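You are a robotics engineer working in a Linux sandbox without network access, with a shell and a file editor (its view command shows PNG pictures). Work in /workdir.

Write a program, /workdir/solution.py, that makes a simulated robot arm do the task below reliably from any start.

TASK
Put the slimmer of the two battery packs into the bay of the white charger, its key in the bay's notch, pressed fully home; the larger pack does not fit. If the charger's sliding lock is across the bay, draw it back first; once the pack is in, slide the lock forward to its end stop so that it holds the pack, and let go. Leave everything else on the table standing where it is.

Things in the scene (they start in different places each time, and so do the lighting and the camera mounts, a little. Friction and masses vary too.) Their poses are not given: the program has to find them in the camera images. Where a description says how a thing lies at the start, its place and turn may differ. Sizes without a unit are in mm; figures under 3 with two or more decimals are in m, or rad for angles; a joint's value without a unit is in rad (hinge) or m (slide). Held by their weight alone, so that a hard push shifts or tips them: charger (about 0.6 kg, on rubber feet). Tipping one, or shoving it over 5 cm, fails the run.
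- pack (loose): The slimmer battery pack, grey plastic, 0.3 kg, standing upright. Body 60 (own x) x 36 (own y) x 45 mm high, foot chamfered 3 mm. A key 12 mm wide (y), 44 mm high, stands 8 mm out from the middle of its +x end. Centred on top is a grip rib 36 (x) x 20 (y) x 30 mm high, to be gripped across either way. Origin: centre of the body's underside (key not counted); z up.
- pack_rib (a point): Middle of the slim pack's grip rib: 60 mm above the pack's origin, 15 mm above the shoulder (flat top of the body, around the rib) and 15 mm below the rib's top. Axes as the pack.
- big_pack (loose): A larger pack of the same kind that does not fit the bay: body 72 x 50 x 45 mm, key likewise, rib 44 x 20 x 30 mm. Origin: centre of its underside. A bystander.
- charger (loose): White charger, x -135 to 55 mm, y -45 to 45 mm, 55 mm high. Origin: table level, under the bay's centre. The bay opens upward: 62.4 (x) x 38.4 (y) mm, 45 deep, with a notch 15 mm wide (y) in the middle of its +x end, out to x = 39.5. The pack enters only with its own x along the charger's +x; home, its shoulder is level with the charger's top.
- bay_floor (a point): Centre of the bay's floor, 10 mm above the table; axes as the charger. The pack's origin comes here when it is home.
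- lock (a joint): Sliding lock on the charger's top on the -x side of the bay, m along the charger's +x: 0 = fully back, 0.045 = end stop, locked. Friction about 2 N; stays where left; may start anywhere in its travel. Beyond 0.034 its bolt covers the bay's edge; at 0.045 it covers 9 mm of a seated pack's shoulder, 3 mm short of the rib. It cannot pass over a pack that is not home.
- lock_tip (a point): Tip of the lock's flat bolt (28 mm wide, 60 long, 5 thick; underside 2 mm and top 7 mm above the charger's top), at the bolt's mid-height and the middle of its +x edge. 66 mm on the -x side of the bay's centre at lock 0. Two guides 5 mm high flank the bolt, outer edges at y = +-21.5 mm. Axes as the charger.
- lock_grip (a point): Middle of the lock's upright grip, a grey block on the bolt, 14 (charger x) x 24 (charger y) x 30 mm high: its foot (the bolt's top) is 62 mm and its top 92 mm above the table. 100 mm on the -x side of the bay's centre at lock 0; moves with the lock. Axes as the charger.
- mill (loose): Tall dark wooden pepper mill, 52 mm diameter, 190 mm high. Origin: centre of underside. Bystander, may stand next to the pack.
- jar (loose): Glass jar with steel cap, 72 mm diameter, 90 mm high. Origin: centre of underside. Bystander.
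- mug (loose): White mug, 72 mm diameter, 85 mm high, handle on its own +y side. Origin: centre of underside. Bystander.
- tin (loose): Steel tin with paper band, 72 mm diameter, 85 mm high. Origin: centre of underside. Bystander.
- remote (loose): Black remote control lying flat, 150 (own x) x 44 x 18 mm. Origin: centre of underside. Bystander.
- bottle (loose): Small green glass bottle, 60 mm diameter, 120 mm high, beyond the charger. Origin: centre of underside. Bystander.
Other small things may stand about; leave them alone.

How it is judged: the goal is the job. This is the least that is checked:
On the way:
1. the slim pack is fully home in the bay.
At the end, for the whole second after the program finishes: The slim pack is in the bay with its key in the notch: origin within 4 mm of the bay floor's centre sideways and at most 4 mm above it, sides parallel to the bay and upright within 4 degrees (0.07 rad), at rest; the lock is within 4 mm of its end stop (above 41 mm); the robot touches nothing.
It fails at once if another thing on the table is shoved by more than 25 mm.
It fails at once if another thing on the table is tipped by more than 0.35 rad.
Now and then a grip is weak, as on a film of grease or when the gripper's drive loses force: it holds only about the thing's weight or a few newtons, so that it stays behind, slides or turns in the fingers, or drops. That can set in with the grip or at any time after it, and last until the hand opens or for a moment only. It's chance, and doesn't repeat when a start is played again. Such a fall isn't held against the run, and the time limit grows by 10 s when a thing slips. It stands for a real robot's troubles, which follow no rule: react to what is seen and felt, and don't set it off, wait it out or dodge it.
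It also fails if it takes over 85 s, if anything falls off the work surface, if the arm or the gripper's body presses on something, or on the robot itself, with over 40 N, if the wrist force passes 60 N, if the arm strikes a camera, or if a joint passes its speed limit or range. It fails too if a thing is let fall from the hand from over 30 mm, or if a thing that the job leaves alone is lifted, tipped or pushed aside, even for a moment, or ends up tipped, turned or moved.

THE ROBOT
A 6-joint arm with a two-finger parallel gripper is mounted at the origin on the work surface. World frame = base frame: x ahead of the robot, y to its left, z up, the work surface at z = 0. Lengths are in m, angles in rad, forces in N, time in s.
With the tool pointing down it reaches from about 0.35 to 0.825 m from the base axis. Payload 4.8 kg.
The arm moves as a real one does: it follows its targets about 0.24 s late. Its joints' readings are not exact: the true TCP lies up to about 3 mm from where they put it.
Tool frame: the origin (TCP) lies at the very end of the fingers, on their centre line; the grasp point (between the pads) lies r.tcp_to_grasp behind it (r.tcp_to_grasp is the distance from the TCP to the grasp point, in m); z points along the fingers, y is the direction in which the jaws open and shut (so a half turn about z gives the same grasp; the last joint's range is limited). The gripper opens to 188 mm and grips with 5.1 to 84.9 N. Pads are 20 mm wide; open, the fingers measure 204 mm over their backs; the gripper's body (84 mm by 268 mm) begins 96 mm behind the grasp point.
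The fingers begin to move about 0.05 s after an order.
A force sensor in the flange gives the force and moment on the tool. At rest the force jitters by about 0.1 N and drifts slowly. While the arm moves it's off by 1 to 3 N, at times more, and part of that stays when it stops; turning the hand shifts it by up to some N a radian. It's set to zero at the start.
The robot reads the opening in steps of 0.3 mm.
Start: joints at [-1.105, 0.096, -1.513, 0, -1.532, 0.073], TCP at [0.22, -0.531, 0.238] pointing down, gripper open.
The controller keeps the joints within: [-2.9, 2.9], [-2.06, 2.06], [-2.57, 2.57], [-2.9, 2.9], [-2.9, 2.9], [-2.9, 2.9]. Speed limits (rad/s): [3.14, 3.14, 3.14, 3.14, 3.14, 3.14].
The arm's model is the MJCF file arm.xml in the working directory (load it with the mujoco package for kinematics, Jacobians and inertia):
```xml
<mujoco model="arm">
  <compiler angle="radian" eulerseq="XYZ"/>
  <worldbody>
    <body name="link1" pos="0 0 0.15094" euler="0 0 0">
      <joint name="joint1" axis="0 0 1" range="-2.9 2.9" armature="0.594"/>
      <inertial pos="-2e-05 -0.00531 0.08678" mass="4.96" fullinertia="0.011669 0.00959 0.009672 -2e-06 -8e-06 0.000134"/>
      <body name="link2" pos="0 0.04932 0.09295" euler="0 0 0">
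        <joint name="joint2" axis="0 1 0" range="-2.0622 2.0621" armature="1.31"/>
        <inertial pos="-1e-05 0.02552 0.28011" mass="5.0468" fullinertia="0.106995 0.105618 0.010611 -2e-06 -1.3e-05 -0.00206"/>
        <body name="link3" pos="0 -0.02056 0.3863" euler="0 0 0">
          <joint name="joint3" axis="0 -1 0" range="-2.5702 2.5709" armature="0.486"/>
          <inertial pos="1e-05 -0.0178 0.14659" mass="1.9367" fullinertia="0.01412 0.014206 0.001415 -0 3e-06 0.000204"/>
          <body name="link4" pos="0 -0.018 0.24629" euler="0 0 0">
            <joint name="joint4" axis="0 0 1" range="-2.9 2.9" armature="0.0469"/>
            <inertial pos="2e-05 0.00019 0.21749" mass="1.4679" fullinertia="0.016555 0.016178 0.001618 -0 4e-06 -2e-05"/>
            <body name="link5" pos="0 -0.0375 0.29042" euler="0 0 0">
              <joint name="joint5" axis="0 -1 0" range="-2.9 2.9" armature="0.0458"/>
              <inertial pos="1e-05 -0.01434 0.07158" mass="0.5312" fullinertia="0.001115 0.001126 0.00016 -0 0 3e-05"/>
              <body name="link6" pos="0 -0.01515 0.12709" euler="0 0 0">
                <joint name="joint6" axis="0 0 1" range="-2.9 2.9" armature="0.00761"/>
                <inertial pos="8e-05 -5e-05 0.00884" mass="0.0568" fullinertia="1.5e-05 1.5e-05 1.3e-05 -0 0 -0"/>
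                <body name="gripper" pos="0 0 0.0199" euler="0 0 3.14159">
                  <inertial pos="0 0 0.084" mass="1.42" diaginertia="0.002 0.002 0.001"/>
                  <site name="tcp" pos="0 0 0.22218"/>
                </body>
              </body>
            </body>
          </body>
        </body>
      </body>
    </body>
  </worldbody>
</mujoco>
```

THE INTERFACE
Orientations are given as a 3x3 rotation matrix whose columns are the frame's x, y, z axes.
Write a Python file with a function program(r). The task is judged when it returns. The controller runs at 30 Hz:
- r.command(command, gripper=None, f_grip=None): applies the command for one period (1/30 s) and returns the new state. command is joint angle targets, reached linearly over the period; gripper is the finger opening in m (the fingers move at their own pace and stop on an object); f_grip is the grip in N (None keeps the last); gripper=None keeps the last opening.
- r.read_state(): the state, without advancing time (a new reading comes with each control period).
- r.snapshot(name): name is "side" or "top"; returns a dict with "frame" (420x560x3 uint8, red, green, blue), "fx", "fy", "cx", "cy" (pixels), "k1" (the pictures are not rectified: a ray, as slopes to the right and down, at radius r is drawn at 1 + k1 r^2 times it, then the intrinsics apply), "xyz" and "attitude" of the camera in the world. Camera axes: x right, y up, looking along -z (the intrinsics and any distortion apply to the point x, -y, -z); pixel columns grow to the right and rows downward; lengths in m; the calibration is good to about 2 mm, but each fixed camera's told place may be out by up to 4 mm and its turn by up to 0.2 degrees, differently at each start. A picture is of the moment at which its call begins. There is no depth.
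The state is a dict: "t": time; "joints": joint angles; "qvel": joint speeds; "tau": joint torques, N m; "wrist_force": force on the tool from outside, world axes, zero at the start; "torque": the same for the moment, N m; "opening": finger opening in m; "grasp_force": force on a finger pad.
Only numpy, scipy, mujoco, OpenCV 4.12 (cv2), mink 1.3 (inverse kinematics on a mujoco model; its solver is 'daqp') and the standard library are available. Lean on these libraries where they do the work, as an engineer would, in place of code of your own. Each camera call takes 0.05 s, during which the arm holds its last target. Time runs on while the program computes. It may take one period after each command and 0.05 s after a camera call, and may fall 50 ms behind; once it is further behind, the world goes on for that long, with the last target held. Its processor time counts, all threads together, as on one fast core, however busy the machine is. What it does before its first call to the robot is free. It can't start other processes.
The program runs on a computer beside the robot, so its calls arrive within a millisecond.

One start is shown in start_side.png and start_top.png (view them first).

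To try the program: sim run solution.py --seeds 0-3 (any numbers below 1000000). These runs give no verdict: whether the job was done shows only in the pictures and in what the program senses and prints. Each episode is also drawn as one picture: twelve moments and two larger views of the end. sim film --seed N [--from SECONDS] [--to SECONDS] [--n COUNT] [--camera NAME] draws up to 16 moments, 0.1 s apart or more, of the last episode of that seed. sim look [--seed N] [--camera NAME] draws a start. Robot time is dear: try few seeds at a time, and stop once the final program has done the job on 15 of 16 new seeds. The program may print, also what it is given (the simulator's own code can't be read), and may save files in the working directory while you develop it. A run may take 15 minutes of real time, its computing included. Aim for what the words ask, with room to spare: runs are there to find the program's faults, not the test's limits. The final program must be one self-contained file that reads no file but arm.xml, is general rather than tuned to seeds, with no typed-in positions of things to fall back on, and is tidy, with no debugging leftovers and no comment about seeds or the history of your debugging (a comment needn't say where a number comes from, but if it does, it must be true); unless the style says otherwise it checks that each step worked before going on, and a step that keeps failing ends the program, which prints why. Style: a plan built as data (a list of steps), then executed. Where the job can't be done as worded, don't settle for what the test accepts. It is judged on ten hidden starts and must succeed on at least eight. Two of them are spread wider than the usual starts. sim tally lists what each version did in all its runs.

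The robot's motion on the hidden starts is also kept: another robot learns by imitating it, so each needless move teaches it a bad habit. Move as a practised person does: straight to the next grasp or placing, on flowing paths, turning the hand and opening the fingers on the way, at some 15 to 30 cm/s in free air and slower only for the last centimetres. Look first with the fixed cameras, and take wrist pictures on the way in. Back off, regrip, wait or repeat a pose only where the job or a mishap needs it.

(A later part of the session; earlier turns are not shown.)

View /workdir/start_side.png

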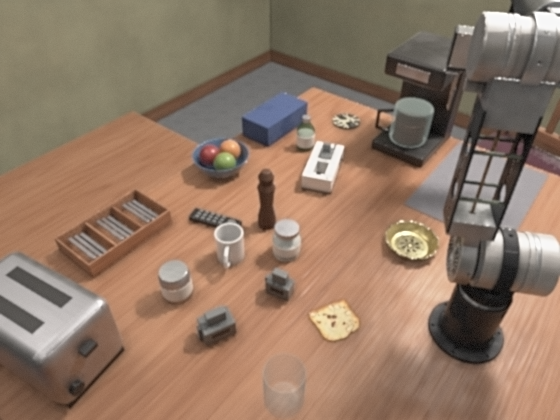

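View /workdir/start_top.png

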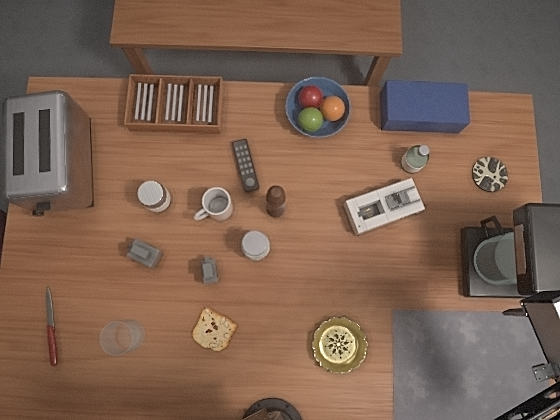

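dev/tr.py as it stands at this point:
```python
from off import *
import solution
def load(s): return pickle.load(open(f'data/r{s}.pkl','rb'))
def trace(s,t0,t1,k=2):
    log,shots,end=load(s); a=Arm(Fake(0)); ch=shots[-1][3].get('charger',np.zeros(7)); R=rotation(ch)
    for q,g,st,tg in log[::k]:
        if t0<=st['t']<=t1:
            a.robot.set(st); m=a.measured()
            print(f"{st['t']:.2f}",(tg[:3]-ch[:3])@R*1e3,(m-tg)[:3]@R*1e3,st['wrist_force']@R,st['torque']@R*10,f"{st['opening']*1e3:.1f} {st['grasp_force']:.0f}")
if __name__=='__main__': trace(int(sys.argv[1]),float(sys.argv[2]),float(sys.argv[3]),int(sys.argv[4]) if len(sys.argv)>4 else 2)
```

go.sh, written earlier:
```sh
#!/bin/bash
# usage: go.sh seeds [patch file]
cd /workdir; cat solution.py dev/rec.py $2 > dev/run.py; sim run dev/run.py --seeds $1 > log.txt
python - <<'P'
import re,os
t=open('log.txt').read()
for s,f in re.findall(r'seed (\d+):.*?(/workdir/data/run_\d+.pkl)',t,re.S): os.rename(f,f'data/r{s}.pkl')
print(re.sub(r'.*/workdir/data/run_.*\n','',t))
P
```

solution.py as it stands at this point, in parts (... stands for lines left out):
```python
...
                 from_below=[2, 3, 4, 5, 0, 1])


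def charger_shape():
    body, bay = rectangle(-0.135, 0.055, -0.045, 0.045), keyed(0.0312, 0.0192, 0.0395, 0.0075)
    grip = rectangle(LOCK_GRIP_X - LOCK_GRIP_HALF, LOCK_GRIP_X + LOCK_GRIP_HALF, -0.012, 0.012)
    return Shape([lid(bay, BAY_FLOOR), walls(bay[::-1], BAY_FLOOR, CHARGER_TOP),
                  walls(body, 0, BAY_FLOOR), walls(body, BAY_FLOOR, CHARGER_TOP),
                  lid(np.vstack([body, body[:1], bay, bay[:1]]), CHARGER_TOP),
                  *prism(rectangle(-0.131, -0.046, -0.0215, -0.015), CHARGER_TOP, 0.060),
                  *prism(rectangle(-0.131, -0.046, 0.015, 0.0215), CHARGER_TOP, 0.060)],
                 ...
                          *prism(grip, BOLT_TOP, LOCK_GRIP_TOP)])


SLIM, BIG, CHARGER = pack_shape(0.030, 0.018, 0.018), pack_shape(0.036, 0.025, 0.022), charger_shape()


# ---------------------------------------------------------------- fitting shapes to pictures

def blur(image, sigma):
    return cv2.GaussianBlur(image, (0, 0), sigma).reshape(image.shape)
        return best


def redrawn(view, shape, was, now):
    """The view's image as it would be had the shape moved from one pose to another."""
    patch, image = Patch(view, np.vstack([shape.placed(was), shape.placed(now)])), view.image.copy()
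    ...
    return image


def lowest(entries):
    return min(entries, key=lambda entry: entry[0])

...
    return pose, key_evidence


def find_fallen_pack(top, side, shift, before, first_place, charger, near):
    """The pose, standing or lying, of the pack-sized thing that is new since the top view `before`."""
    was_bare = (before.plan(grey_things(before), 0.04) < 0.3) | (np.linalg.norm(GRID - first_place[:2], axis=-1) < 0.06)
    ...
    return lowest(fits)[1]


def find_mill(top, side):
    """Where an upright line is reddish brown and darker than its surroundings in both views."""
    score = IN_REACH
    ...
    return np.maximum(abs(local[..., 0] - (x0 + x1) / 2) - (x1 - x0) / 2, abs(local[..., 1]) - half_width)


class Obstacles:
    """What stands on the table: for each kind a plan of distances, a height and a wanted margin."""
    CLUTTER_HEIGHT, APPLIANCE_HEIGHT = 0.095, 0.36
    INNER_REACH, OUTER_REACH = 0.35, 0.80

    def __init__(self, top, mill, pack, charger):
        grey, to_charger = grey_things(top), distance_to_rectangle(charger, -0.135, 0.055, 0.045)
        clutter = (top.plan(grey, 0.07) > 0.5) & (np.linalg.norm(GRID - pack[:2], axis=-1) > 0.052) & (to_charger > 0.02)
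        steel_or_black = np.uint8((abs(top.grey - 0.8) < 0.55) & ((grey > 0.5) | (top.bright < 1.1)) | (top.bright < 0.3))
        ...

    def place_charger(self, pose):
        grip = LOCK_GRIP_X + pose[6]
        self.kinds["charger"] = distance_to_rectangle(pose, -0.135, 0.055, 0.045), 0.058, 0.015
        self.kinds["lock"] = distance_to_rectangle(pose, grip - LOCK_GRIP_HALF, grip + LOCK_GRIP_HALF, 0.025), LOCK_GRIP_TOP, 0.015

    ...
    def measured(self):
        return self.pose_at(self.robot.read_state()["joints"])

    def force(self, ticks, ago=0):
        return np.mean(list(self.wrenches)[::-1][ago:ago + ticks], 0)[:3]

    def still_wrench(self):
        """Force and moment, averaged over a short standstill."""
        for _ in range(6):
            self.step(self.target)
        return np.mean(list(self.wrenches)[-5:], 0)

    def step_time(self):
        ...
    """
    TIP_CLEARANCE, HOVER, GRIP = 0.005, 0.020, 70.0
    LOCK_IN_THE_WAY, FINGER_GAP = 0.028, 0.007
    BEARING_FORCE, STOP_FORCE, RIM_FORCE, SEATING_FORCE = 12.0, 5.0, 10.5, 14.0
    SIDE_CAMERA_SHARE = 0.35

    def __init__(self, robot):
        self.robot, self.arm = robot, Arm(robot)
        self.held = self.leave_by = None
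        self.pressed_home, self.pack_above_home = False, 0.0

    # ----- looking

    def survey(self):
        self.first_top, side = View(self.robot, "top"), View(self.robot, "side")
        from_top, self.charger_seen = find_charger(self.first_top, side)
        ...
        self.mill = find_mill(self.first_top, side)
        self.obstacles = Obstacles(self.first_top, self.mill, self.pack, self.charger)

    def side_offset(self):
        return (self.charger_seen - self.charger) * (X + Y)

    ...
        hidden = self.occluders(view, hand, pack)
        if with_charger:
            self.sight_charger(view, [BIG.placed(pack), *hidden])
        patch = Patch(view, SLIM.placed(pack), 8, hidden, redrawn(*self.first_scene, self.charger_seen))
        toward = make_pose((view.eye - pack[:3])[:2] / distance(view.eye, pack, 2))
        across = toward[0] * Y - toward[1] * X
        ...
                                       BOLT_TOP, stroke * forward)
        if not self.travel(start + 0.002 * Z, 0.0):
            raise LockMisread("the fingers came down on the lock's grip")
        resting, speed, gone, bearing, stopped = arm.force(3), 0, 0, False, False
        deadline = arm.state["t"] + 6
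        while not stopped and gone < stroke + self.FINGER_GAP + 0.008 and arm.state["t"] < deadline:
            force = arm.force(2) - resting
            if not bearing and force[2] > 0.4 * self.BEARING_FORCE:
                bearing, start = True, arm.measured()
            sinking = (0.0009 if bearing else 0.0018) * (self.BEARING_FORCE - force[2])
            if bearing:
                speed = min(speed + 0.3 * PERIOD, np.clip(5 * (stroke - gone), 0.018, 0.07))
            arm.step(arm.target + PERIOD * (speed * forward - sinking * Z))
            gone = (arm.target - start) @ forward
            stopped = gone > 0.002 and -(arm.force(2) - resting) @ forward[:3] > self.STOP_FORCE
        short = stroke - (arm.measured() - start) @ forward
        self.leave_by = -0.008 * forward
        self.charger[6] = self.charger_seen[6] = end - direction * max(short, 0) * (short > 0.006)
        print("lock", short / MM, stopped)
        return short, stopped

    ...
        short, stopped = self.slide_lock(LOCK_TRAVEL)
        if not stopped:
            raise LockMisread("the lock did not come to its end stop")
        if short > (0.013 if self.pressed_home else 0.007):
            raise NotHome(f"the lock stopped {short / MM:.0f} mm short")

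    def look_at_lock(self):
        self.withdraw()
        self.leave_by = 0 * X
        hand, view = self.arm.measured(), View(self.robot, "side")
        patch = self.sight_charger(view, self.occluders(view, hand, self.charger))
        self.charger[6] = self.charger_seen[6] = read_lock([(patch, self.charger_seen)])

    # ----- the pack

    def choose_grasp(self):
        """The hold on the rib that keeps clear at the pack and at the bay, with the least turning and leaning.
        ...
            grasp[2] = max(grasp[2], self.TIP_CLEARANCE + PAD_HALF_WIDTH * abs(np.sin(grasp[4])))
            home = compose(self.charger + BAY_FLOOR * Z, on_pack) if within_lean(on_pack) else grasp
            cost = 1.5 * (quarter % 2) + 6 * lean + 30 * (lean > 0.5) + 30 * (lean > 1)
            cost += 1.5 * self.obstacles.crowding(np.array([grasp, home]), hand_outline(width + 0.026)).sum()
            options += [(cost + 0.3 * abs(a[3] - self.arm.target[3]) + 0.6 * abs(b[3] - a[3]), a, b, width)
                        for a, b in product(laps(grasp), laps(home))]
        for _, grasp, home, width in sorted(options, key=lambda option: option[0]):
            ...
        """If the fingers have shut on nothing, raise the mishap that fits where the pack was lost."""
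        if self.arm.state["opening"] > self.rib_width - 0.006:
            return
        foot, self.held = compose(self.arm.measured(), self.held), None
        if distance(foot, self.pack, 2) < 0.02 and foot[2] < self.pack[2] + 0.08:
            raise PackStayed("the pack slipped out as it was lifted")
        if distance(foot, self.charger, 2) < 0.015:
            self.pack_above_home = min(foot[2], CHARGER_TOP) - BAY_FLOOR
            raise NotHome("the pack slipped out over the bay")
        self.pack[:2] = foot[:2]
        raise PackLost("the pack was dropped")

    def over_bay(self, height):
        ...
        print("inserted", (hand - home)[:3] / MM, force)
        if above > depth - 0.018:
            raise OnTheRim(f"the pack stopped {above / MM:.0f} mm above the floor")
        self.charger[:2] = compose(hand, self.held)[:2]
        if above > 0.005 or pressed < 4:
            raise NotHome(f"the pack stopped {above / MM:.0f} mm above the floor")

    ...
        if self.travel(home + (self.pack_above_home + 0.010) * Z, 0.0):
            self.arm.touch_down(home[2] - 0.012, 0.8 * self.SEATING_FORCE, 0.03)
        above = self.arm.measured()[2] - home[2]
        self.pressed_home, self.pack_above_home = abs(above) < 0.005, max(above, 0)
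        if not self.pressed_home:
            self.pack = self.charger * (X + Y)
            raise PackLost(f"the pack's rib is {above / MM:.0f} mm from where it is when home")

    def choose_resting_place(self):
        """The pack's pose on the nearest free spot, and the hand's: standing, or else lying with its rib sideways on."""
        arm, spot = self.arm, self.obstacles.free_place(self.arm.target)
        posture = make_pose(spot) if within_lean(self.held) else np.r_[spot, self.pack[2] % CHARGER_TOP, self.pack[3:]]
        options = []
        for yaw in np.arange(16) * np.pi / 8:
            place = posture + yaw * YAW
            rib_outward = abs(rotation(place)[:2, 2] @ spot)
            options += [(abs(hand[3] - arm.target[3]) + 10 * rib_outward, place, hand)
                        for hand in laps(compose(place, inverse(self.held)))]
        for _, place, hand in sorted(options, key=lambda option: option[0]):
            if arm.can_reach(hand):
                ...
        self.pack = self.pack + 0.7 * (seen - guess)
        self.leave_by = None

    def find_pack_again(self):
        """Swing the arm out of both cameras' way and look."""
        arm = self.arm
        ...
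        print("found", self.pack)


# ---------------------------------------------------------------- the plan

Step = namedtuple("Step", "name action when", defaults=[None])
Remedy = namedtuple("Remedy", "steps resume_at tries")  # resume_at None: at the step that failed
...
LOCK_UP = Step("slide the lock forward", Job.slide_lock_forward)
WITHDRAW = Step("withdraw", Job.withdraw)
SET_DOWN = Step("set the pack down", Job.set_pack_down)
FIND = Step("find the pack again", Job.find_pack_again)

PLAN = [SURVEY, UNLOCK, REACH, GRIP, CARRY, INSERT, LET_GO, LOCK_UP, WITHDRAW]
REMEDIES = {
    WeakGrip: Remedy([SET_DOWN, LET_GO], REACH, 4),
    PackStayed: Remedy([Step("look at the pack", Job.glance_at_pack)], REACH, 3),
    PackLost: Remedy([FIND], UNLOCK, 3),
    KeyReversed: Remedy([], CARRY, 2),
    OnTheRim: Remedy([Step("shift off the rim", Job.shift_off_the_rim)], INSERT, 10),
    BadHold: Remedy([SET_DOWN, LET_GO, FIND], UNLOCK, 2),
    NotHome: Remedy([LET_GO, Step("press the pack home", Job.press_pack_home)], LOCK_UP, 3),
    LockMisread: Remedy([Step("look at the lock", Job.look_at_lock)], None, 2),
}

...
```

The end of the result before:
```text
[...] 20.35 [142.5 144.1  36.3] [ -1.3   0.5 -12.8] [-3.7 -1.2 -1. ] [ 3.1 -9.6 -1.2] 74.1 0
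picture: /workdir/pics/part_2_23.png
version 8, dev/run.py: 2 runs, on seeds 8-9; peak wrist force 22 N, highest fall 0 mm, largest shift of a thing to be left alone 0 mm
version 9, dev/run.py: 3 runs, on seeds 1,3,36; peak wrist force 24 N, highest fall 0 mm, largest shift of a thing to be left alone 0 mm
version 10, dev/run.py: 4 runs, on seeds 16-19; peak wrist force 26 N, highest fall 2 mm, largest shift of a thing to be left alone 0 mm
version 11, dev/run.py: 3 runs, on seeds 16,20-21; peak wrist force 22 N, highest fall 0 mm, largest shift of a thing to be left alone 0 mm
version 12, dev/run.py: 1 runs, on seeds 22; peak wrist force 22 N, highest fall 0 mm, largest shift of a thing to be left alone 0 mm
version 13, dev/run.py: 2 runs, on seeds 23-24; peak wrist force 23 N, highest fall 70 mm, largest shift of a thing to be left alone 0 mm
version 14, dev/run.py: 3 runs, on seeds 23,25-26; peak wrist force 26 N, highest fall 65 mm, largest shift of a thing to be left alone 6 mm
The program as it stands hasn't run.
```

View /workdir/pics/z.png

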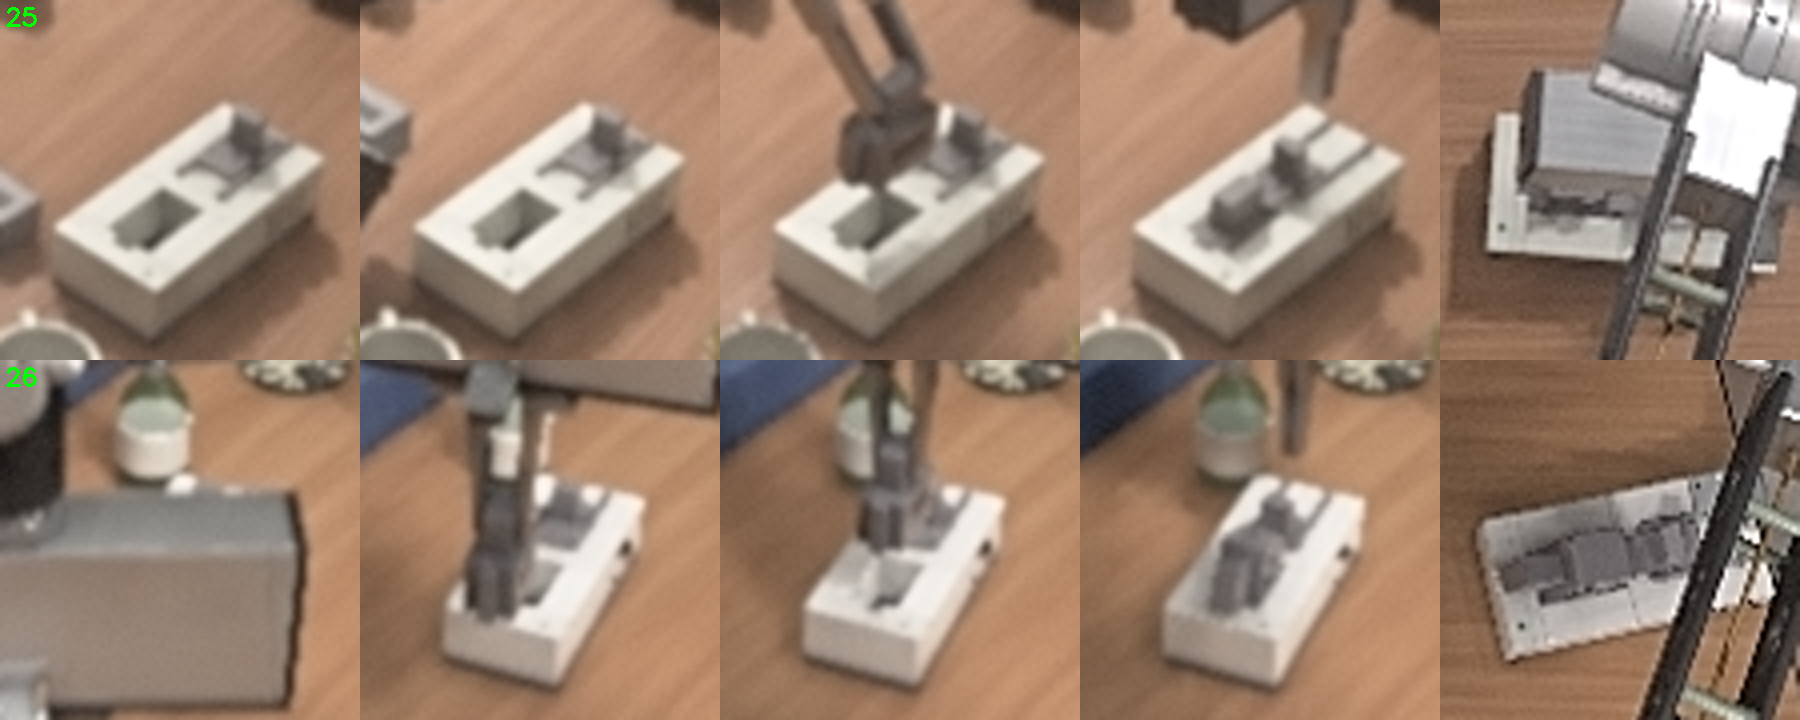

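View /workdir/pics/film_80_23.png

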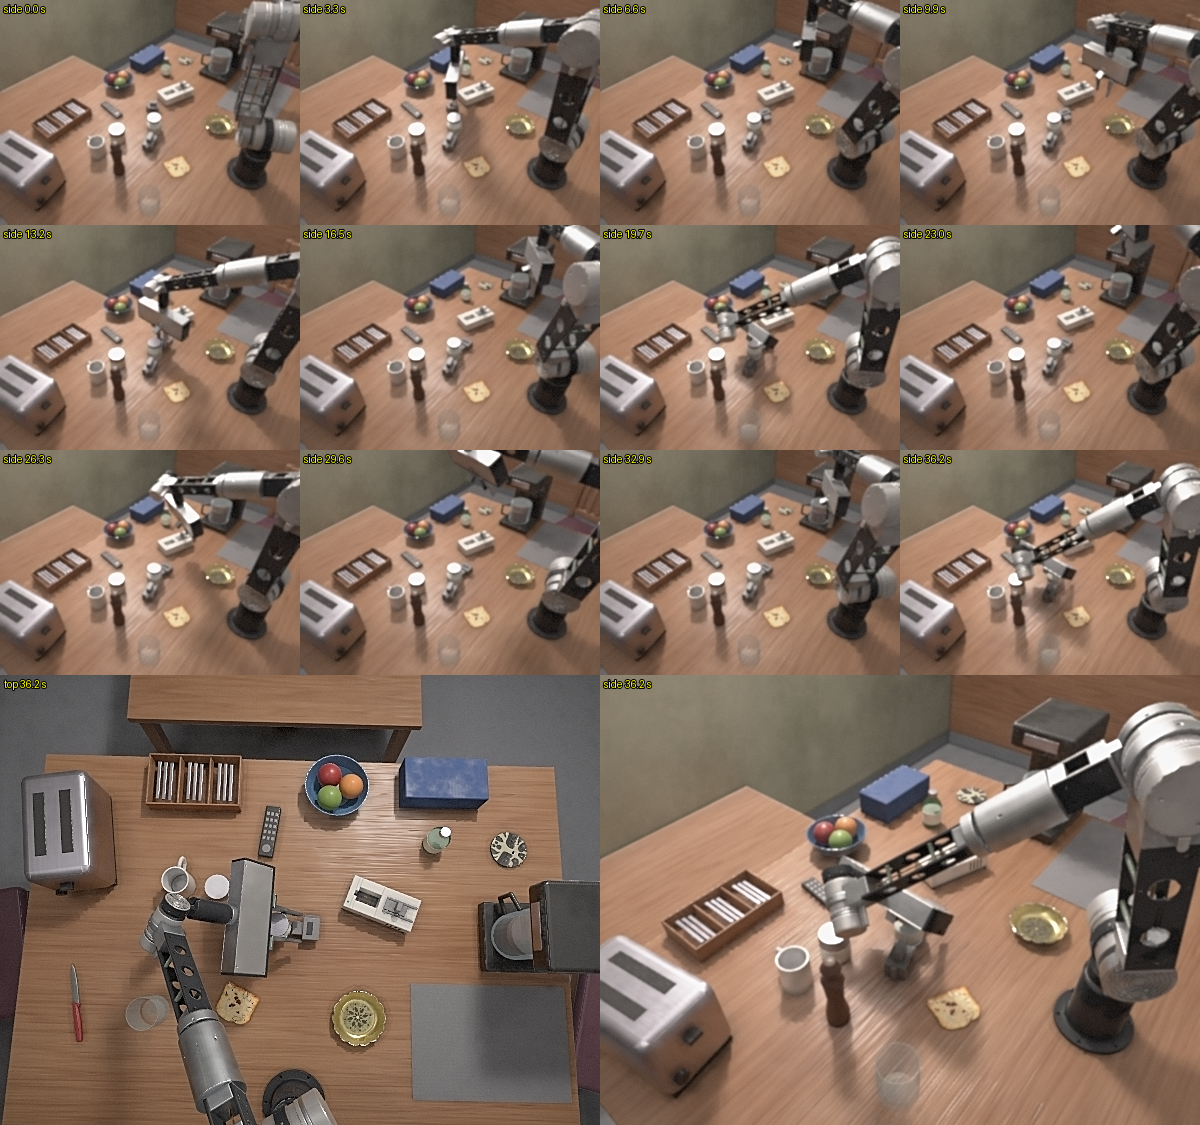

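```bash
cd /workdir && export OMP_NUM_THREADS=1 && cat > dev/lk.py <<'E'
from tr import *
a=Arm(Fake(0))
for s in sys.argv[1:]:
    log,shots,end=load(s)
    T=np.array([l[3] for l in log]); o=np.array([l[2]['opening'] for l in log]); W=np.array([np.r_[l[2]['wrist_force'],l[2]['torque']] for l in log])
    m=(o<.002)&(T[:,2]<.0665); idx=np.flatnonzero(m)
    for seg in np.split(idx,np.flatnonzero(np.diff(idx)>1)+1):
        if len(seg)<15: continue
        d=(T[seg[-4]]-T[seg[6]])[:2]; d/=np.linalg.norm(d); b=W[seg[2]:seg[5]].mean(0)
        w=W[seg[5]:seg[-1]+3]-b; w=(w[1:]+w[:-1])/2; r=-.222*rotation(T[seg[6]])[:,2]
        F=(np.c_[w[:,4],-w[:,3]]+np.outer(w[:,2],r[:2]))/r[2]
        k=np.argmax(w[:,2]>5)
        print(s,'p%.2f'%T[seg[6]][4],'M',' '.join('%.1f'%x for x in (-F@d)[k::2]));print('        F',' '.join('%.1f'%x for x in (-w[:,:2]@d)[k::2]))
E
python dev/lk.py 1 3 8 9 16 17 18 19 20 21 22 24 25 26 36 2 4 5 7 10 13
```

```text
1 p0.00 M -0.3 -0.4 -0.5 -0.8 -0.2 2.6 2.3 2.3 2.3 2.3 2.1 2.1 2.0 2.0 2.0 2.0 2.1 2.1 2.1 2.9 5.1 6.7 7.0 5.7 5.5
        F -0.4 -0.1 -0.3 -0.6 -0.3 2.4 2.8 2.4 2.3 1.6 1.4 1.4 2.0 1.5 1.9 2.0 2.5 1.7 1.5 2.5 4.6 5.9 5.9 5.0 4.9
3 p-0.00 M 1.2 2.0 2.4 2.6 2.8 2.9 2.8 2.7 2.5 2.5 2.5 2.5 2.5 2.6 2.6 3.6 5.6 7.5 7.9 7.4 5.8
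        F 1.2 1.9 2.6 3.3 3.7 3.2 3.6 3.3 2.9 3.4 2.7 2.8 2.8 3.2 3.0 3.5 5.7 7.7 8.0 7.5 6.4
3 p-0.00 M -0.3 -0.4 -0.5 -0.6 -0.5 1.4 2.3 2.2 2.3 2.3 2.3 2.1 2.0 2.0 2.0 2.1 2.1 2.1 2.0 2.1 2.1 2.1 2.5 3.6 5.5 8.5 8.2 7.1
        F 0.7 0.4 0.4 0.5 0.2 3.0 4.0 3.4 3.6 4.3 2.8 2.6 3.0 2.8 2.8 3.5 3.3 3.2 2.9 3.3 3.3 3.5 3.7 5.0 6.5 9.2 10.1 7.6
8 p-0.00 M 1.3 1.9 2.4 2.7 2.8 2.7 2.7 2.7 2.6 2.5 2.5 2.4 2.5 2.5 2.5 4.4 5.9 7.6 6.1 5.0
        F 1.5 2.3 2.8 3.0 3.1 2.6 2.7 3.6 3.9 3.2 2.9 3.2 3.1 3.5 2.7 4.5 6.3 8.2 6.7 5.8
8 p0.00 M -0.7 -0.6 -0.7 -0.9 -0.5 0.9 2.5 2.0 2.1 2.1 2.1 1.9 1.9 1.8 1.9 1.8 1.9 1.8 1.9 1.8 1.9 1.9 2.4 4.2 5.5 6.0 5.6 4.9
        F -0.3 -0.0 -0.2 -0.5 0.1 1.8 3.1 2.1 2.8 2.6 2.8 2.1 1.8 1.9 1.8 2.0 2.2 1.9 2.2 2.3 2.8 3.1 2.9 4.8 5.8 6.7 5.9 5.8
9 p0.00 M 0.3 0.7 0.8 0.3 1.2 2.3 2.1 2.1 1.9 1.9 1.9 1.9 1.9 1.9 4.1 7.0 8.6 7.6 5.9
        F -0.2 0.6 0.9 0.3 1.3 1.9 3.0 1.8 2.0 2.3 2.3 2.4 2.4 2.4 3.0 7.0 8.9 8.5 6.0
16 p0.00 M 1.4 2.2 2.5 2.7 2.8 2.8 2.8 2.6 2.5 2.4 2.4 2.5 2.5 2.5 5.7 8.5 7.8 6.3 5.0
        F 0.9 2.0 2.4 2.5 2.7 2.2 2.5 2.5 2.0 1.6 2.1 2.5 2.4 2.1 5.1 7.6 6.8 5.4 4.8
16 p-0.00 M -0.3 -0.4 -0.5 -0.6 -0.0 2.3 2.3 2.3 2.2 2.2 2.2 2.1 2.1 2.0 2.0 2.0 2.0 2.0 2.1 2.1 2.1 2.1 2.1 4.5 6.5 7.9 8.2 6.6
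        F -0.1 -0.2 -0.3 -0.4 0.5 2.7 2.6 3.3 2.9 2.8 2.8 1.6 2.1 2.3 2.7 2.0 1.6 1.6 2.0 2.3 2.1 2.4 2.3 4.2 6.1 7.1 7.1 5.8
17 p-0.00 M -0.3 -0.5 -0.6 -0.5 -0.4 2.7 1.9 1.9 1.9 1.9 1.9 1.9 2.0 2.1 2.0 2.1 2.0 2.0 4.5 6.8 8.5 8.9 8.0
        F -0.1 0.0 -0.2 0.0 0.4 3.8 1.4 2.1 2.0 1.9 2.8 2.7 2.3 1.7 2.2 1.9 2.2 2.9 4.6 6.6 8.0 8.3 8.8
18 p-0.00 M 0.8 1.9 2.3 2.4 2.5 2.5 2.4 2.4 2.2 2.1 2.1 2.1 2.2 2.1 2.1 2.1 5.7 8.7 7.7 7.0 6.9
        F 0.8 1.6 2.3 2.2 3.2 2.8 2.8 3.6 3.4 3.1 2.1 2.0 2.5 2.7 2.8 3.4 6.5 9.0 7.2 7.0 7.1
18 p-0.00 M -0.1 -0.4 -0.5 1.0 2.1 2.6 2.2 2.3 2.2 2.2 2.1 2.0 2.0 2.0 2.0 2.0 2.1 2.1 2.1 2.1 2.1 3.2 5.4 6.9 6.1 5.7
        F -0.2 -0.5 -0.4 1.4 2.7 3.4 1.5 2.2 2.5 2.3 2.9 2.3 2.1 3.1 3.2 2.6 3.0 2.9 2.6 2.4 2.4 3.5 5.3 7.0 6.1 5.6
19 p-0.00 M -0.1 -0.4 -0.5 1.1 2.3 2.5 2.1 2.0 1.9 1.9 1.9 2.0 2.0 2.0 2.0 2.0 2.0 2.0 5.1 7.7 8.9 8.7
        F 0.2 -0.1 -0.1 1.4 3.2 3.2 2.9 3.5 3.6 3.2 2.9 3.5 3.1 2.5 2.5 3.0 2.4 2.5 5.3 8.0 9.0 9.0
20 p-0.00 M -0.4 -0.5 -0.7 -0.8 -0.5 1.3 2.2 1.9 2.0 1.9 1.9 1.9 2.0 2.0 2.0 2.0 1.9 3.1 4.7 7.3 8.5 7.2 5.7
        F 0.0 0.1 0.1 0.0 0.5 2.4 2.5 2.7 2.4 2.5 3.0 3.0 3.6 3.3 3.1 2.9 3.2 4.1 5.5 7.7 8.5 7.3 6.4
21 p-0.00 M -0.2 -0.3 -0.4 -0.2 1.0 2.6 2.3 2.3 2.3 2.3 2.3 2.0 2.0 2.0 2.0 2.0 2.0 2.1 2.1 2.1 2.1 2.1 2.9 5.4 7.3 8.3 8.2
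        F -0.7 -0.7 -0.5 -0.4 0.7 3.0 1.8 1.7 1.9 2.5 2.7 2.5 2.4 1.9 2.5 2.5 2.1 2.3 1.8 1.7 2.0 2.0 2.9 5.1 6.9 7.7 7.6
22 p-0.00 M 0.7 1.1 0.9 0.3 2.4 2.3 1.9 1.9 1.9 2.0 1.9 2.0 2.0 2.0 2.0 3.3 5.4 7.0 7.9 7.5 5.0
        F 1.1 1.2 1.3 0.5 2.9 2.1 1.7 1.8 2.0 2.4 2.9 3.0 2.7 2.9 2.7 3.8 5.6 7.1 7.9 7.7 5.8
24 p-0.00 M 0.6 1.2 1.6 2.4 2.7 2.7 2.6 2.6 2.4 2.4 2.4 2.3 2.3 2.4 2.3 2.4 2.4 2.4 2.4 2.4 3.6 6.5 8.7 7.8 5.9 5.6
        F 0.3 0.9 1.4 2.6 2.6 2.6 1.7 1.2 1.6 2.7 2.3 2.5 2.2 2.7 2.3 2.2 2.1 1.7 2.3 2.2 3.2 5.8 7.8 7.1 5.5 5.2
24 p0.00 M -0.6 -0.9 -1.6 -1.6 -0.8 1.2 2.4 2.2 2.2 2.2 2.1 2.0 1.9 1.9 1.9 1.9 1.9 1.9 1.9 1.9 1.9 1.9 1.9 2.1 5.5 8.0 7.7 6.9 4.4
        F -0.3 -0.5 -0.9 -1.1 -0.2 1.8 2.9 2.6 3.8 3.3 3.3 2.5 2.3 3.4 2.5 2.5 2.6 2.4 2.6 2.5 2.5 2.8 2.6 2.8 6.2 8.2 8.0 7.1 5.3
25 p-0.00 M -0.4 -1.2 -1.7 -1.4 -0.9 2.9 2.2 2.3 2.3 2.2 2.2 2.0 2.0 2.0 2.0 2.0 2.0 2.0 2.1 2.0 2.0 2.0 5.4 7.7 8.9 8.7 4.0
        F -0.6 -0.9 -1.6 -1.2 -0.7 4.1 3.2 2.4 2.2 2.0 2.2 2.9 2.0 1.6 1.8 1.7 2.2 2.5 2.1 2.4 2.4 2.4 5.4 7.4 8.7 8.8 5.6
26 p-0.00 M -0.2 -0.4 -0.5 -0.2 -0.3 2.7 2.2 2.0 4.8 4.8 4.6 4.9 4.6
        F -0.3 -0.4 -0.3 -0.1 0.1 3.8 3.8 3.0 5.4 4.8 4.7 5.6 5.1
26 p0.00 M -0.2 -0.3 -0.0 0.2 0.7 2.8 4.7 4.9 4.9 5.1 5.2 5.4 5.5 5.6 5.6 5.6 5.9
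        F -1.2 -1.1 -0.8 -0.5 0.1 2.4 4.1 4.5 4.4 4.6 4.7 4.9 4.9 5.0 4.9 4.7 5.1
36 p-0.00 M -0.3 -0.4 -0.5 -0.2 -0.1 2.6 2.2 2.1 2.0 2.0 2.0 2.0 2.1 2.0 2.0 2.1 2.1 2.6 5.4 7.2 8.4 7.0 5.7
        F -0.2 -0.3 -0.5 -0.1 0.2 2.7 2.9 2.2 1.9 2.1 2.0 1.9 1.7 1.6 1.9 2.0 1.8 2.1 4.8 6.8 8.1 6.6 5.4
2 p-0.00 M 0.5 1.2 2.1 2.6 2.6 2.6 2.6 2.6 2.5 2.5 2.4 2.4 2.3 2.4 2.4 2.4 2.4 2.4 2.4 2.4 2.4 3.4 7.6 10.2 10.1 7.4
        F 0.1 1.3 2.1 3.1 3.7 3.0 2.5 2.9 3.3 3.1 2.7 3.1 3.1 3.2 2.9 2.7 3.2 3.1 2.6 2.6 2.8 3.4 7.5 9.9 9.9 7.4
2 p-0.00 M -0.3 -0.4 -0.5 -0.5 0.5 2.1 2.5 2.3 2.1 2.2 2.2 2.2 2.0 2.0 2.0 2.0 2.0 2.0 2.0 2.0 2.0 2.0 2.0 2.0 2.6 5.9 8.0 9.9 10.2 6.7
        F -0.5 -0.4 -0.3 -0.5 0.5 2.3 3.2 2.5 2.3 3.0 3.1 3.2 2.0 2.8 2.4 2.7 1.9 2.3 2.0 2.0 2.3 2.0 1.8 2.0 2.1 6.1 7.7 9.3 9.6 6.0
4 p0.00 M 0.9 1.6 2.4 2.6 2.7 2.6 2.6 2.6 2.6 2.5 2.4 2.4 2.4 2.5 2.4 2.5 2.4 6.4 9.5 8.5 7.6 4.3
        F 0.8 1.3 2.2 2.3 2.5 1.8 1.7 2.2 1.9 2.1 1.8 2.5 2.6 2.3 2.2 1.9 2.4 6.2 9.2 8.5 7.5 4.6
4 p-0.00 M -0.2 -0.5 -0.5 0.1 1.0 2.3 2.3 2.2 2.2 2.2 2.2 2.1 2.1 2.1 2.1 2.1 2.1 2.1 2.1 2.1 2.2 2.1 2.1 2.6 5.4 7.6 8.2 8.2 5.1
        F 0.4 -0.0 -0.0 0.7 1.4 2.8 3.1 3.0 2.5 2.3 3.1 3.3 2.5 2.4 2.6 2.3 2.6 2.6 1.9 2.6 2.5 2.7 2.1 2.0 5.2 7.2 7.5 7.5 4.7
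5 p-0.00 M 1.7 2.3 2.4 2.5 2.7 2.7 2.7 2.6 2.5 2.4 2.4 2.5 2.6 2.6 2.5 2.5 4.3 7.7 9.7 9.3 8.9
        F 1.5 2.0 2.1 2.0 2.7 3.0 2.9 3.0 2.3 2.7 2.3 2.6 3.1 3.0 2.3 2.9 3.7 7.3 9.2 8.9 8.8
5 p0.00 M -0.2 -0.4 -0.6 -0.8 -0.1 0.8 2.5 2.2 2.3 2.2 2.4 2.3 2.1 2.2 2.1 2.2 2.1 2.0 2.1 2.2 2.2 2.2 2.2 2.2 3.5 5.8 7.5 7.7 7.4
        F 0.4 0.4 0.2 0.2 0.9 2.0 3.9 3.3 3.4 3.3 3.8 3.6 2.9 2.9 3.1 3.1 2.7 2.5 2.7 3.3 3.4 3.3 3.1 3.0 4.3 6.5 7.7 7.9 8.0
7 p-0.00 M -0.1 -0.6 -0.8 -0.7 0.5 1.3 2.4 2.2 2.3 2.3 2.1 2.2 2.1 2.1 2.1 2.2 2.2 2.2 2.1 2.2 2.2 2.2 2.9 5.4 7.2 8.7 9.6 9.5
        F -0.4 -0.8 -1.0 -0.7 0.6 1.5 3.1 2.2 2.6 2.0 2.3 1.9 1.8 2.2 2.2 2.2 2.3 2.6 2.3 2.1 1.8 2.3 3.1 5.4 6.8 8.2 9.2 9.2
10 p-0.00 M -0.6 -0.7 -0.5 -0.1 0.7 2.5 2.3 2.1 2.1 2.0 2.0 2.0 2.0 2.0 2.1 2.1 2.1 2.1 2.1 2.1 2.0 4.7 6.4 7.8 8.7 8.6
        F -0.6 -0.4 -0.3 0.1 1.1 3.2 3.1 3.0 2.5 2.9 2.6 2.2 2.6 3.0 2.6 2.7 2.3 1.7 2.5 2.6 2.7 5.1 6.3 7.7 8.3 8.2
13 p0.00 M 0.6 1.3 1.8 2.6 2.6 2.5 2.5 2.5 2.5 2.5 2.4 2.4 2.4 2.3 2.3 2.3 2.4 2.3 2.3 2.3 2.3 6.0 8.9 9.5 7.7 6.8
        F 0.6 1.3 1.7 2.6 3.4 3.3 2.7 2.5 2.3 2.5 2.5 2.9 2.3 2.2 2.2 1.9 2.6 2.6 2.8 2.4 2.4 6.1 8.8 9.1 7.2 6.9
13 p0.00 M -0.3 -0.4 -0.5 -0.2 -0.0 2.4 2.0 2.1 2.1 2.1 2.1 2.0 1.9 1.9 1.9 2.0 2.0 2.0 2.0 1.9 1.9 1.9 1.9 2.0 4.0 6.4 8.2 9.1 8.7
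        F 0.3 0.1 -0.1 0.3 0.5 3.6 2.6 2.1 1.6 2.0 3.0 2.8 2.5 2.5 2.4 2.5 2.2 3.0 2.8 2.5 2.3 2.7 2.4 1.9 3.9 6.3 7.7 8.6 8.7
```

```bash
cd /workdir && export OMP_NUM_THREADS=1 && cp solution.py dev/v14.py && python - <<'E'
s=open('solution.py').read()
def rep(a,b,n=1):
    global s
    assert s.count(a)==n,(s.count(a),a); s=s.replace(a,b)
def between(a,b,new):
    global s
    i=s.index(a); j=s.index(b,i); s=s[:i]+new+s[j:]
rep('''    def force(self, ticks, ago=0):
        return np.mean(list(self.wrenches)[::-1][ago:ago + ticks], 0)[:3]
''','''    def wrench(self, ticks, ago=0):
        """Mean force and moment over some recent periods."""
        return np.mean(list(self.wrenches)[::-1][ago:ago + ticks], 0)

    def force(self, ticks, ago=0):
        return self.wrench(ticks, ago)[:3]

    def resistance(self, wrench, direction):
        """The force against the fingertips' level motion that both the force and the steadier moment bear out."""
        lever = -self.FLANGE * rotation(self.target)[:, 2]
        from_moment = ([wrench[4], -wrench[3]] + wrench[2] * lever[:2]) / lever[2]
        return min(-wrench[:2] @ direction[:2], -from_moment @ direction[:2])
''')
rep('''        """Force and moment, averaged over a short standstill."""
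''','')
rep("        return np.mean(list(self.wrenches)[-5:], 0)","        return self.wrench(5)")
rep("12.0, 5.0, 10.5, 14.0","12.0, 4.0, 10.5, 14.0")
rep("        self.pressed_home, self.pack_above_home = False, 0.0\n","        self.pack_above_home = 0.0\n")
rep("stopped = arm.force(3), 0, 0, False, False","stopped = arm.wrench(3), 0, 0, False, False")
rep('''            force = arm.force(2) - resting
            if not bearing and force[2] > 0.4 * self.BEARING_FORCE:
                bearing, start = True, arm.measured()
            sinking = (0.0009 if bearing else 0.0018) * (self.BEARING_FORCE - force[2])
''','''            load = (arm.wrench(2) - resting)[2]
            if not bearing and load > 0.4 * self.BEARING_FORCE:
                bearing, start = True, arm.measured()
            sinking = (0.0009 if bearing else 0.0018) * (self.BEARING_FORCE - load)
''')
rep("-(arm.force(2) - resting) @ forward[:3] > self.STOP_FORCE","arm.resistance(arm.wrench(2) - resting, forward) > self.STOP_FORCE")
rep('''        self.charger[6] = self.charger_seen[6] = end - direction * max(short, 0) * (short > 0.006)
''','''        self.charger[6] = self.charger_seen[6] = end
''')
rep('''        if short > (0.013 if self.pressed_home else 0.007):
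            raise NotHome(f"the lock stopped {short / MM:.0f} mm short")''','''        if short > 0.007:
            raise PackLost(f"the lock stopped {short / MM:.0f} mm short, as it would against the pack")''')
between("\n    def look_at_lock(self):","\n    # ----- the pack","")
between("    def survey(self):","    def side_offset",'''    def look(self):
        """Take a picture with each camera and find the charger in them."""
        self.top, self.side = View(self.robot, "top"), View(self.robot, "side")
        self.charger_from_top, self.charger_seen = find_charger(self.top, self.side)
        self.shift = (self.charger_seen - self.charger_from_top) * (X + Y)
        self.charger = self.charger_from_top + self.SIDE_CAMERA_SHARE * self.shift

    def survey(self):
        self.look()
        self.first_top, self.first_side = (self.top, self.charger_from_top), (self.side, self.charger_seen.copy())
        self.first_place, self.key_evidence = find_pack(self.top, self.side, self.shift)
        self.pack = self.first_place + self.SIDE_CAMERA_SHARE * self.shift
        self.mill = find_mill(self.top, self.side)
        self.obstacles = Obstacles(self.top, self.mill, self.pack, self.charger)

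''')
rep("redrawn(*self.first_scene, self.charger_seen)","with_charger_moved(*self.first_side, self.charger_seen)")
between("def redrawn(","def lowest",'''def with_charger_moved(view, was, now):
    """The view's image as it would be had the charger and its lock moved from one pose to another."""
    patch, image = Patch(view, np.vstack([CHARGER.placed(was), CHARGER.placed(now)])), view.image.copy()
    patch.compare(CHARGER, was)
    image[patch.window] += (patch.draw(CHARGER, now) - patch.draw(CHARGER, was)).reshape(patch.image.shape)
    return image


''')
rep('''        if distance(foot, self.charger, 2) < 0.015:
            self.pack_above_home = min(foot[2], CHARGER_TOP) - BAY_FLOOR
            raise NotHome("the pack slipped out over the bay")
''','''        if distance(foot, self.charger, 2) < 0.015 and foot[2] < CHARGER_TOP - 0.018:
            self.pack_above_home = foot[2] - BAY_FLOOR
            raise NotHome("the pack slipped out in the bay")
''')
rep('''        self.pressed_home, self.pack_above_home = abs(above) < 0.005, max(above, 0)
        if not self.pressed_home:
            self.pack = self.charger * (X + Y)
''','''        if abs(above) > 0.005:
''')
rep('''        self.charger[:2] = compose(hand, self.held)[:2]
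''','''        self.charger[:2] = self.pack[:2] = compose(hand, self.held)[:2]
''')
rep('''        foot, self.held = compose(self.arm.measured(), self.held), None
        if distance(foot, self.pack, 2) < 0.02 and foot[2] < self.pack[2] + 0.08:
            raise PackStayed("the pack slipped out as it was lifted")
''','''        foot, self.held = compose(self.arm.measured(), self.held), None
        if distance(foot, self.pack, 2) < 0.02 and foot[2] < self.pack[2] + 0.08:
            raise PackStayed("the pack slipped out as it was lifted")
        self.pack[:2] = foot[:2]
''')
rep('''        self.pack[:2] = foot[:2]
        raise PackLost("the pack was dropped")''','''        raise PackLost("the pack was dropped")''')
between("    def find_pack_again(self):","\n# ---------------------------------------------------------------- the plan",'''    def step_aside(self):
        """Swing the arm to the right of the pack and the charger, out of both cameras' way."""
        arm = self.arm
        if arm.state["opening"] > 0.005:
            arm.open_to(min(arm.state["opening"] + 0.012, 0.1))
        bearing = max(min(np.arctan2(pose[1], pose[0]) for pose in (self.pack, self.charger)) - 0.65, -1.1)
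        aside = make_pose(0.45 * np.array([np.cos(bearing), np.sin(bearing)]), 0.2)
        aside[3] = wrist_angle(aside) - np.clip(wrist_angle(arm.target), -2.6, 2.6)
        if not self.travel(aside, arm.opening):
            raise Mishap("the hand met something on its way")
        self.leave_by = None

    def find_pack_again(self):
        bare = [with_charger_moved(*self.first_top, self.charger_from_top),
                with_charger_moved(*self.first_side, self.charger_seen)]
        spot = find_new_thing(self.top, self.first_top[0], bare[0], self.first_place, self.charger_from_top, self.pack)
        pose = fit_loose_pack(self.top, self.side, self.shift, bare, spot, self.charger_from_top)
        self.pack, self.key_evidence = pose + self.SIDE_CAMERA_SHARE * self.shift, 20
        print("found", self.pack, self.charger)
        if distance(pose, self.charger_from_top + BAY_FLOOR * Z) < 0.005:
            self.pack_above_home = 0.005
            raise NotHome("the pack is in the bay")

''')
between("def find_fallen_pack(","def find_mill",'''def find_new_thing(top, first_top, bare, first_place, charger, near):
    """The place and the ground level of the nearest pack-sized thing that the first view lacks, or else of the bay.

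    bare: the first view's image with the charger as it is now.
    """
    was_free = first_top.plan(grey_things(first_top), 0.04) < 0.3
    was_free |= np.linalg.norm(GRID - first_place[:2], axis=-1) < 0.06
    on_charger = distance_to_charger(charger) < 0
    darker = top.plan(top.image[0] / np.maximum(bare[0], 1), CHARGER_TOP) < 0.75
    new = np.uint8((top.plan(grey_things(top), 0.04) > 0.5) & np.where(on_charger, darker, was_free))
    _, _, stats, centroids = cv2.connectedComponentsWithStats(cv2.morphologyEx(new, cv2.MORPH_OPEN, np.ones((3, 3))))
    areas = stats[:, cv2.CC_STAT_AREA] * CELL ** 2
    cells = [tuple(cell) for cell in np.int32(np.round(centroids[(areas > 0.0007) & (areas < 0.007), ::-1]))]
    spots = [np.append(GRID[cell], CHARGER_TOP * on_charger[cell]) for cell in cells]
    return min(spots, key=lambda spot: distance(spot, near, 2), default=np.append(charger[:2], CHARGER_TOP))


def fit_loose_pack(top, side, shift, bare, spot, charger):
    """The pack's pose at the spot: standing, lying or sunk in the bay."""
    room = at_heights(spot[:2] + rectangle(-1, 1, -1, 1) * 0.05, spot[2], spot[2] + 0.07)
    backdrops = bare if spot[2] else [None, None]
    above, aslant = Patch(top, room, 2, (), backdrops[0]), Patch(side, room + shift[:3], 2, (), backdrops[1])
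    fits, quarter = [], np.pi / 2
    if distance(spot, charger, 2) < 0.03:
        home = charger * (1 - LOCK) + BAY_FLOOR * Z
        fits.append((above.fit(SUNK, home, ON_TABLE, 4)[0] + aslant.fit(SUNK, home + shift, ON_TABLE[:2], 3)[0], home))
    for pitch, roll in ((0, 0), (0, quarter), (0, -quarter), (-quarter, 0), (quarter, 0)):
        guesses = []
        for yaw in np.arange(-12, 12) * np.pi / 12:
            posture = make_pose((0, 0), 0, yaw, pitch, roll)
            middle, underside = to_world(0.03 * Z[:3], posture), min(SLIM.placed(posture)[:, 2].min(), 0)
            guess = posture + make_pose(spot[:2] - middle[:2], spot[2] - underside)
            guesses.append(above.fit(SLIM, guess, 2 * np.array(ON_TABLE[:2]), 1))
        for _, guess in sorted(guesses, key=lambda entry: entry[0])[:4]:
            mismatch, pose = above.fit(SLIM, guess, ON_TABLE, 8)
            fits.append((mismatch + aslant.fit(SLIM, pose + shift, ON_TABLE[:2], 3)[0], pose))
    return lowest(fits)[1]


''')
rep('''charger_shape()


# ------''','''charger_shape()
SUNK = Shape([lid(keyed(0.030, 0.018, 0.038, 0.006), PACK_HEIGHT),
              *prism(rectangle(-0.018, 0.018, -0.010, 0.010), PACK_HEIGHT, RIB_TOP)])  # what shows of a pack that is home


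# ------''')
rep('''class Obstacles:''','''def distance_to_charger(pose):
    return distance_to_rectangle(pose, -0.135, 0.055, 0.045)


class Obstacles:''')
rep("grey_things(top), distance_to_rectangle(charger, -0.135, 0.055, 0.045)","grey_things(top), distance_to_charger(charger)")
rep('''= distance_to_rectangle(pose, -0.135, 0.055, 0.045), 0.058''','''= distance_to_charger(pose), 0.058''')
rep('''            cost += 1.5 * self.obstacles.crowding(np.array([grasp, home]), hand_outline(width + 0.026)).sum()
''','''            crowding = self.obstacles.crowding(np.array([grasp, home]), hand_outline(width + 0.026))
            if 0.5 < lean < 1 and self.obstacles.crowding(np.array([grasp]), GRIPPER_BODY)[0] > 3:
                continue
            cost += 1.5 * crowding.sum()
''')
rep('''            rib_outward = abs(rotation(place)[:2, 2] @ spot)
            options += [(abs(hand[3] - arm.target[3]) + 10 * rib_outward, place, hand)
''','''            rib = rotation(place)[:2, 2]
            past_rib = make_pose(spot + 0.12 * rib, -0.07, np.arctan2(rib[1], rib[0]))
            cost = 10 * abs(rib @ spot) + (rib @ rib) * self.obstacles.crowding(np.array([past_rib]), GRIPPER_BODY)[0]
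            options += [(cost + abs(hand[3] - arm.target[3]), place, hand)
''')
rep('''standing, or else lying with its rib sideways on."""''','''standing if it can be righted.

        Otherwise it lies with its rib sideways to the arm, and with room beyond the rib for a leaning hand.
        """''')
rep('''FIND = Step("find the pack again", Job.find_pack_again)
''','''LOOK_AGAIN = [Step("step aside", Job.step_aside), Step("look again", Job.look)]
FIND = Step("find the pack", Job.find_pack_again)
''')
rep("Remedy([FIND], UNLOCK, 3)","Remedy([*LOOK_AGAIN, FIND], UNLOCK, 3)")
rep("LET_GO, FIND]","LET_GO, *LOOK_AGAIN, FIND]")
rep('''Remedy([Step("look at the lock", Job.look_at_lock)], None, 2)''','''Remedy(LOOK_AGAIN, None, 2)''')
open('solution.py','w').write(s)
E
cat > dev/p_home2.py <<'E'
# pretend that the lock stopped short once, with the pack home
def _l(self):
    if not hasattr(self,'_x'): self._x=1; raise PackLost('injected')
    Job.slide_lock_forward(self)
_L=LOCK_UP._replace(action=_l); PLAN[PLAN.index(LOCK_UP)]=_L; REMEDIES[NotHome]=REMEDIES[NotHome]._replace(resume_at=_L)
E
echo 1 0.01 0.135 > dev/k; dev/go.sh 26-27 dev/p_drop.py; dev/go.sh 28 dev/p_home2.py
```

```text
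seed 26: stopped at 21.99 s: the arm or the gripper's body pressed on something with over 40 N (gripper body/arm wrist3 on coffee_maker_c2) (21.99 s, 2.37 s of it while the program computed)
  peaks (forces smoothed over 0.04 s; joint_speed as a share of its limit): {'wrist_N': 49.53, 'joint_speed': 0.49}
  printed:
      0.0 s: survey the table
      0.7 s: reach for the pack
      4.0 s: grip the pack
      4.2 s: carry the pack to the bay
      seen [ 3.25 -3.03] [2.51 2.7  2.88] 193.99525
      seen [ 3.04 -1.49] [1.66 2.48 2.63] 242.89969
    inject drop [ 0.55 -0.2   0.13]
      seen [ 2.1  -0.73] [1.26 2.4  2.49] 306.58112
      7.0 s: insert the pack
             mishap: the pack was dropped
      7.0 s: step aside
      9.6 s: look again
     10.0 s: find the pack
    found [ 0.34 -0.64  0.    1.89  0.    0.    0.  ] [ 0.55 -0.2   0.    1.81  0.    0.    0.03]
     11.1 s: draw the lock back
    lock 32.085732161105895 True
             mishap: the lock did not come to its rear stop
     13.4 s: step aside
     16.1 s: look again
     16.6 s: draw the lock back
    lock -8.190186460941835 True
     20.1 s: reach for the pack
seed 27: ran (30.16 s, 4.41 s of it while the program computed)
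  peaks (forces smoothed over 0.04 s; joint_speed as a share of its limit): {'wrist_N': 22.88, 'joint_speed': 0.5}
  printed:
      0.0 s: survey the table
      0.7 s: reach for the pack
      4.5 s: grip the pack
      4.7 s: carry the pack to the bay
      seen [-1.3  -0.05] [2.59 2.93 2.9 ] 70.81775
      seen [-2.52  7.83] [1.84 1.68 1.73] 127.228455
    inject drop [ 0.49 -0.31  0.13]
      seen [-2.38  7.44] [1.24 1.48 1.5 ] 179.4044
      8.3 s: insert the pack
             mishap: the pack was dropped
      8.4 s: step aside
     10.8 s: look again
     11.2 s: find the pack
    found [ 0.47 -0.31  0.06  1.89  0.    0.    0.  ] [ 0.49 -0.31  0.    1.42  0.    0.    0.03]
     12.2 s: draw the lock back
    lock 9.827923365445946 True
     14.9 s: reach for the pack
     16.8 s: grip the pack
             mishap: the fingers shut to 3 mm, which is not the rib
     17.1 s: step aside
     19.3 s: look again
     19.8 s: find the pack
    found [ 0.49 -0.31  0.01  1.44  0.    0.    0.  ] [ 0.49 -0.31  0.    1.44  0.    0.    0.  ]
             mishap: the pack is in the bay
     20.8 s: press the pack home
             mishap: the pack's rib is 11 mm from where it is when home
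     22.9 s: step aside
     25.2 s: look again
     25.6 s: find the pack
    found [ 0.49 -0.31  0.01  1.44  0.    0.    0.  ] [ 0.49 -0.31  0.    1.44  0.    0.    0.  ]
             mishap: the pack is in the bay
     26.5 s: press the pack home
    Giving up at 'press the pack home': the pack's rib is 12 mm from where it is when home.
    end 28.8
seed 26 drawn, picture: /workdir/pics/film_84_26.png
seed 27 drawn, picture: /workdir/pics/film_84_27.png
2 run

seed 28: stopped at 28.07 s: the arm or the gripper's body pressed on something with over 40 N (gripper body/arm wrist3 on coffee_maker_c2) (28.07 s, 4.54 s of it while the program computed)
  peaks (forces smoothed over 0.04 s; joint_speed as a share of its limit): {'wrist_N': 43.65, 'joint_speed': 0.63}
  printed:
      0.0 s: survey the table
      0.6 s: reach for the pack
      4.0 s: grip the pack
      4.2 s: carry the pack to the bay
      seen [-1.39  0.49] [2.32 2.57 2.82] 73.305664
      seen [-1.84 -2.46] [1.96 1.45 1.76] 111.487915
      seen [-2.7  -0.53] [1.32 1.17 1.36] 141.57675
      7.3 s: insert the pack
    inserted [0.52 0.15 0.22] [-1.03 -4.13 12.7 ]
      9.6 s: let go
      9.8 s: slide the lock forward
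             mishap: injected
      9.8 s: step aside
     12.6 s: look again
     13.0 s: find the pack
    found [ 0.28 -0.28  0.    2.04  0.    0.    0.  ] [ 0.69 -0.04  0.    1.14  0.    0.    0.01]
     14.0 s: reach for the pack
     15.5 s: grip the pack
             mishap: the fingers shut to 3 mm, which is not the rib
     15.9 s: step aside
     17.9 s: look again
     18.3 s: find the pack
    found [ 0.3  -0.65  0.03  0.76 -1.57  0.    0.  ] [ 0.69 -0.04  0.    1.14  0.    0.    0.01]
     19.3 s: reach for the pack
     21.5 s: grip the pack
             mishap: the fingers shut to 3 mm, which is not the rib
     21.8 s: step aside
     24.7 s: look again
     25.1 s: find the pack
    found [ 0.25 -0.67  0.04 -1.09  1.57  0.    0.  ] [ 0.69 -0.04  0.    1.14  0.    0.    0.01]
     26.1 s: reach for the pack
seed 28 drawn, picture: /workdir/pics/film_85_28.png
1 run
```

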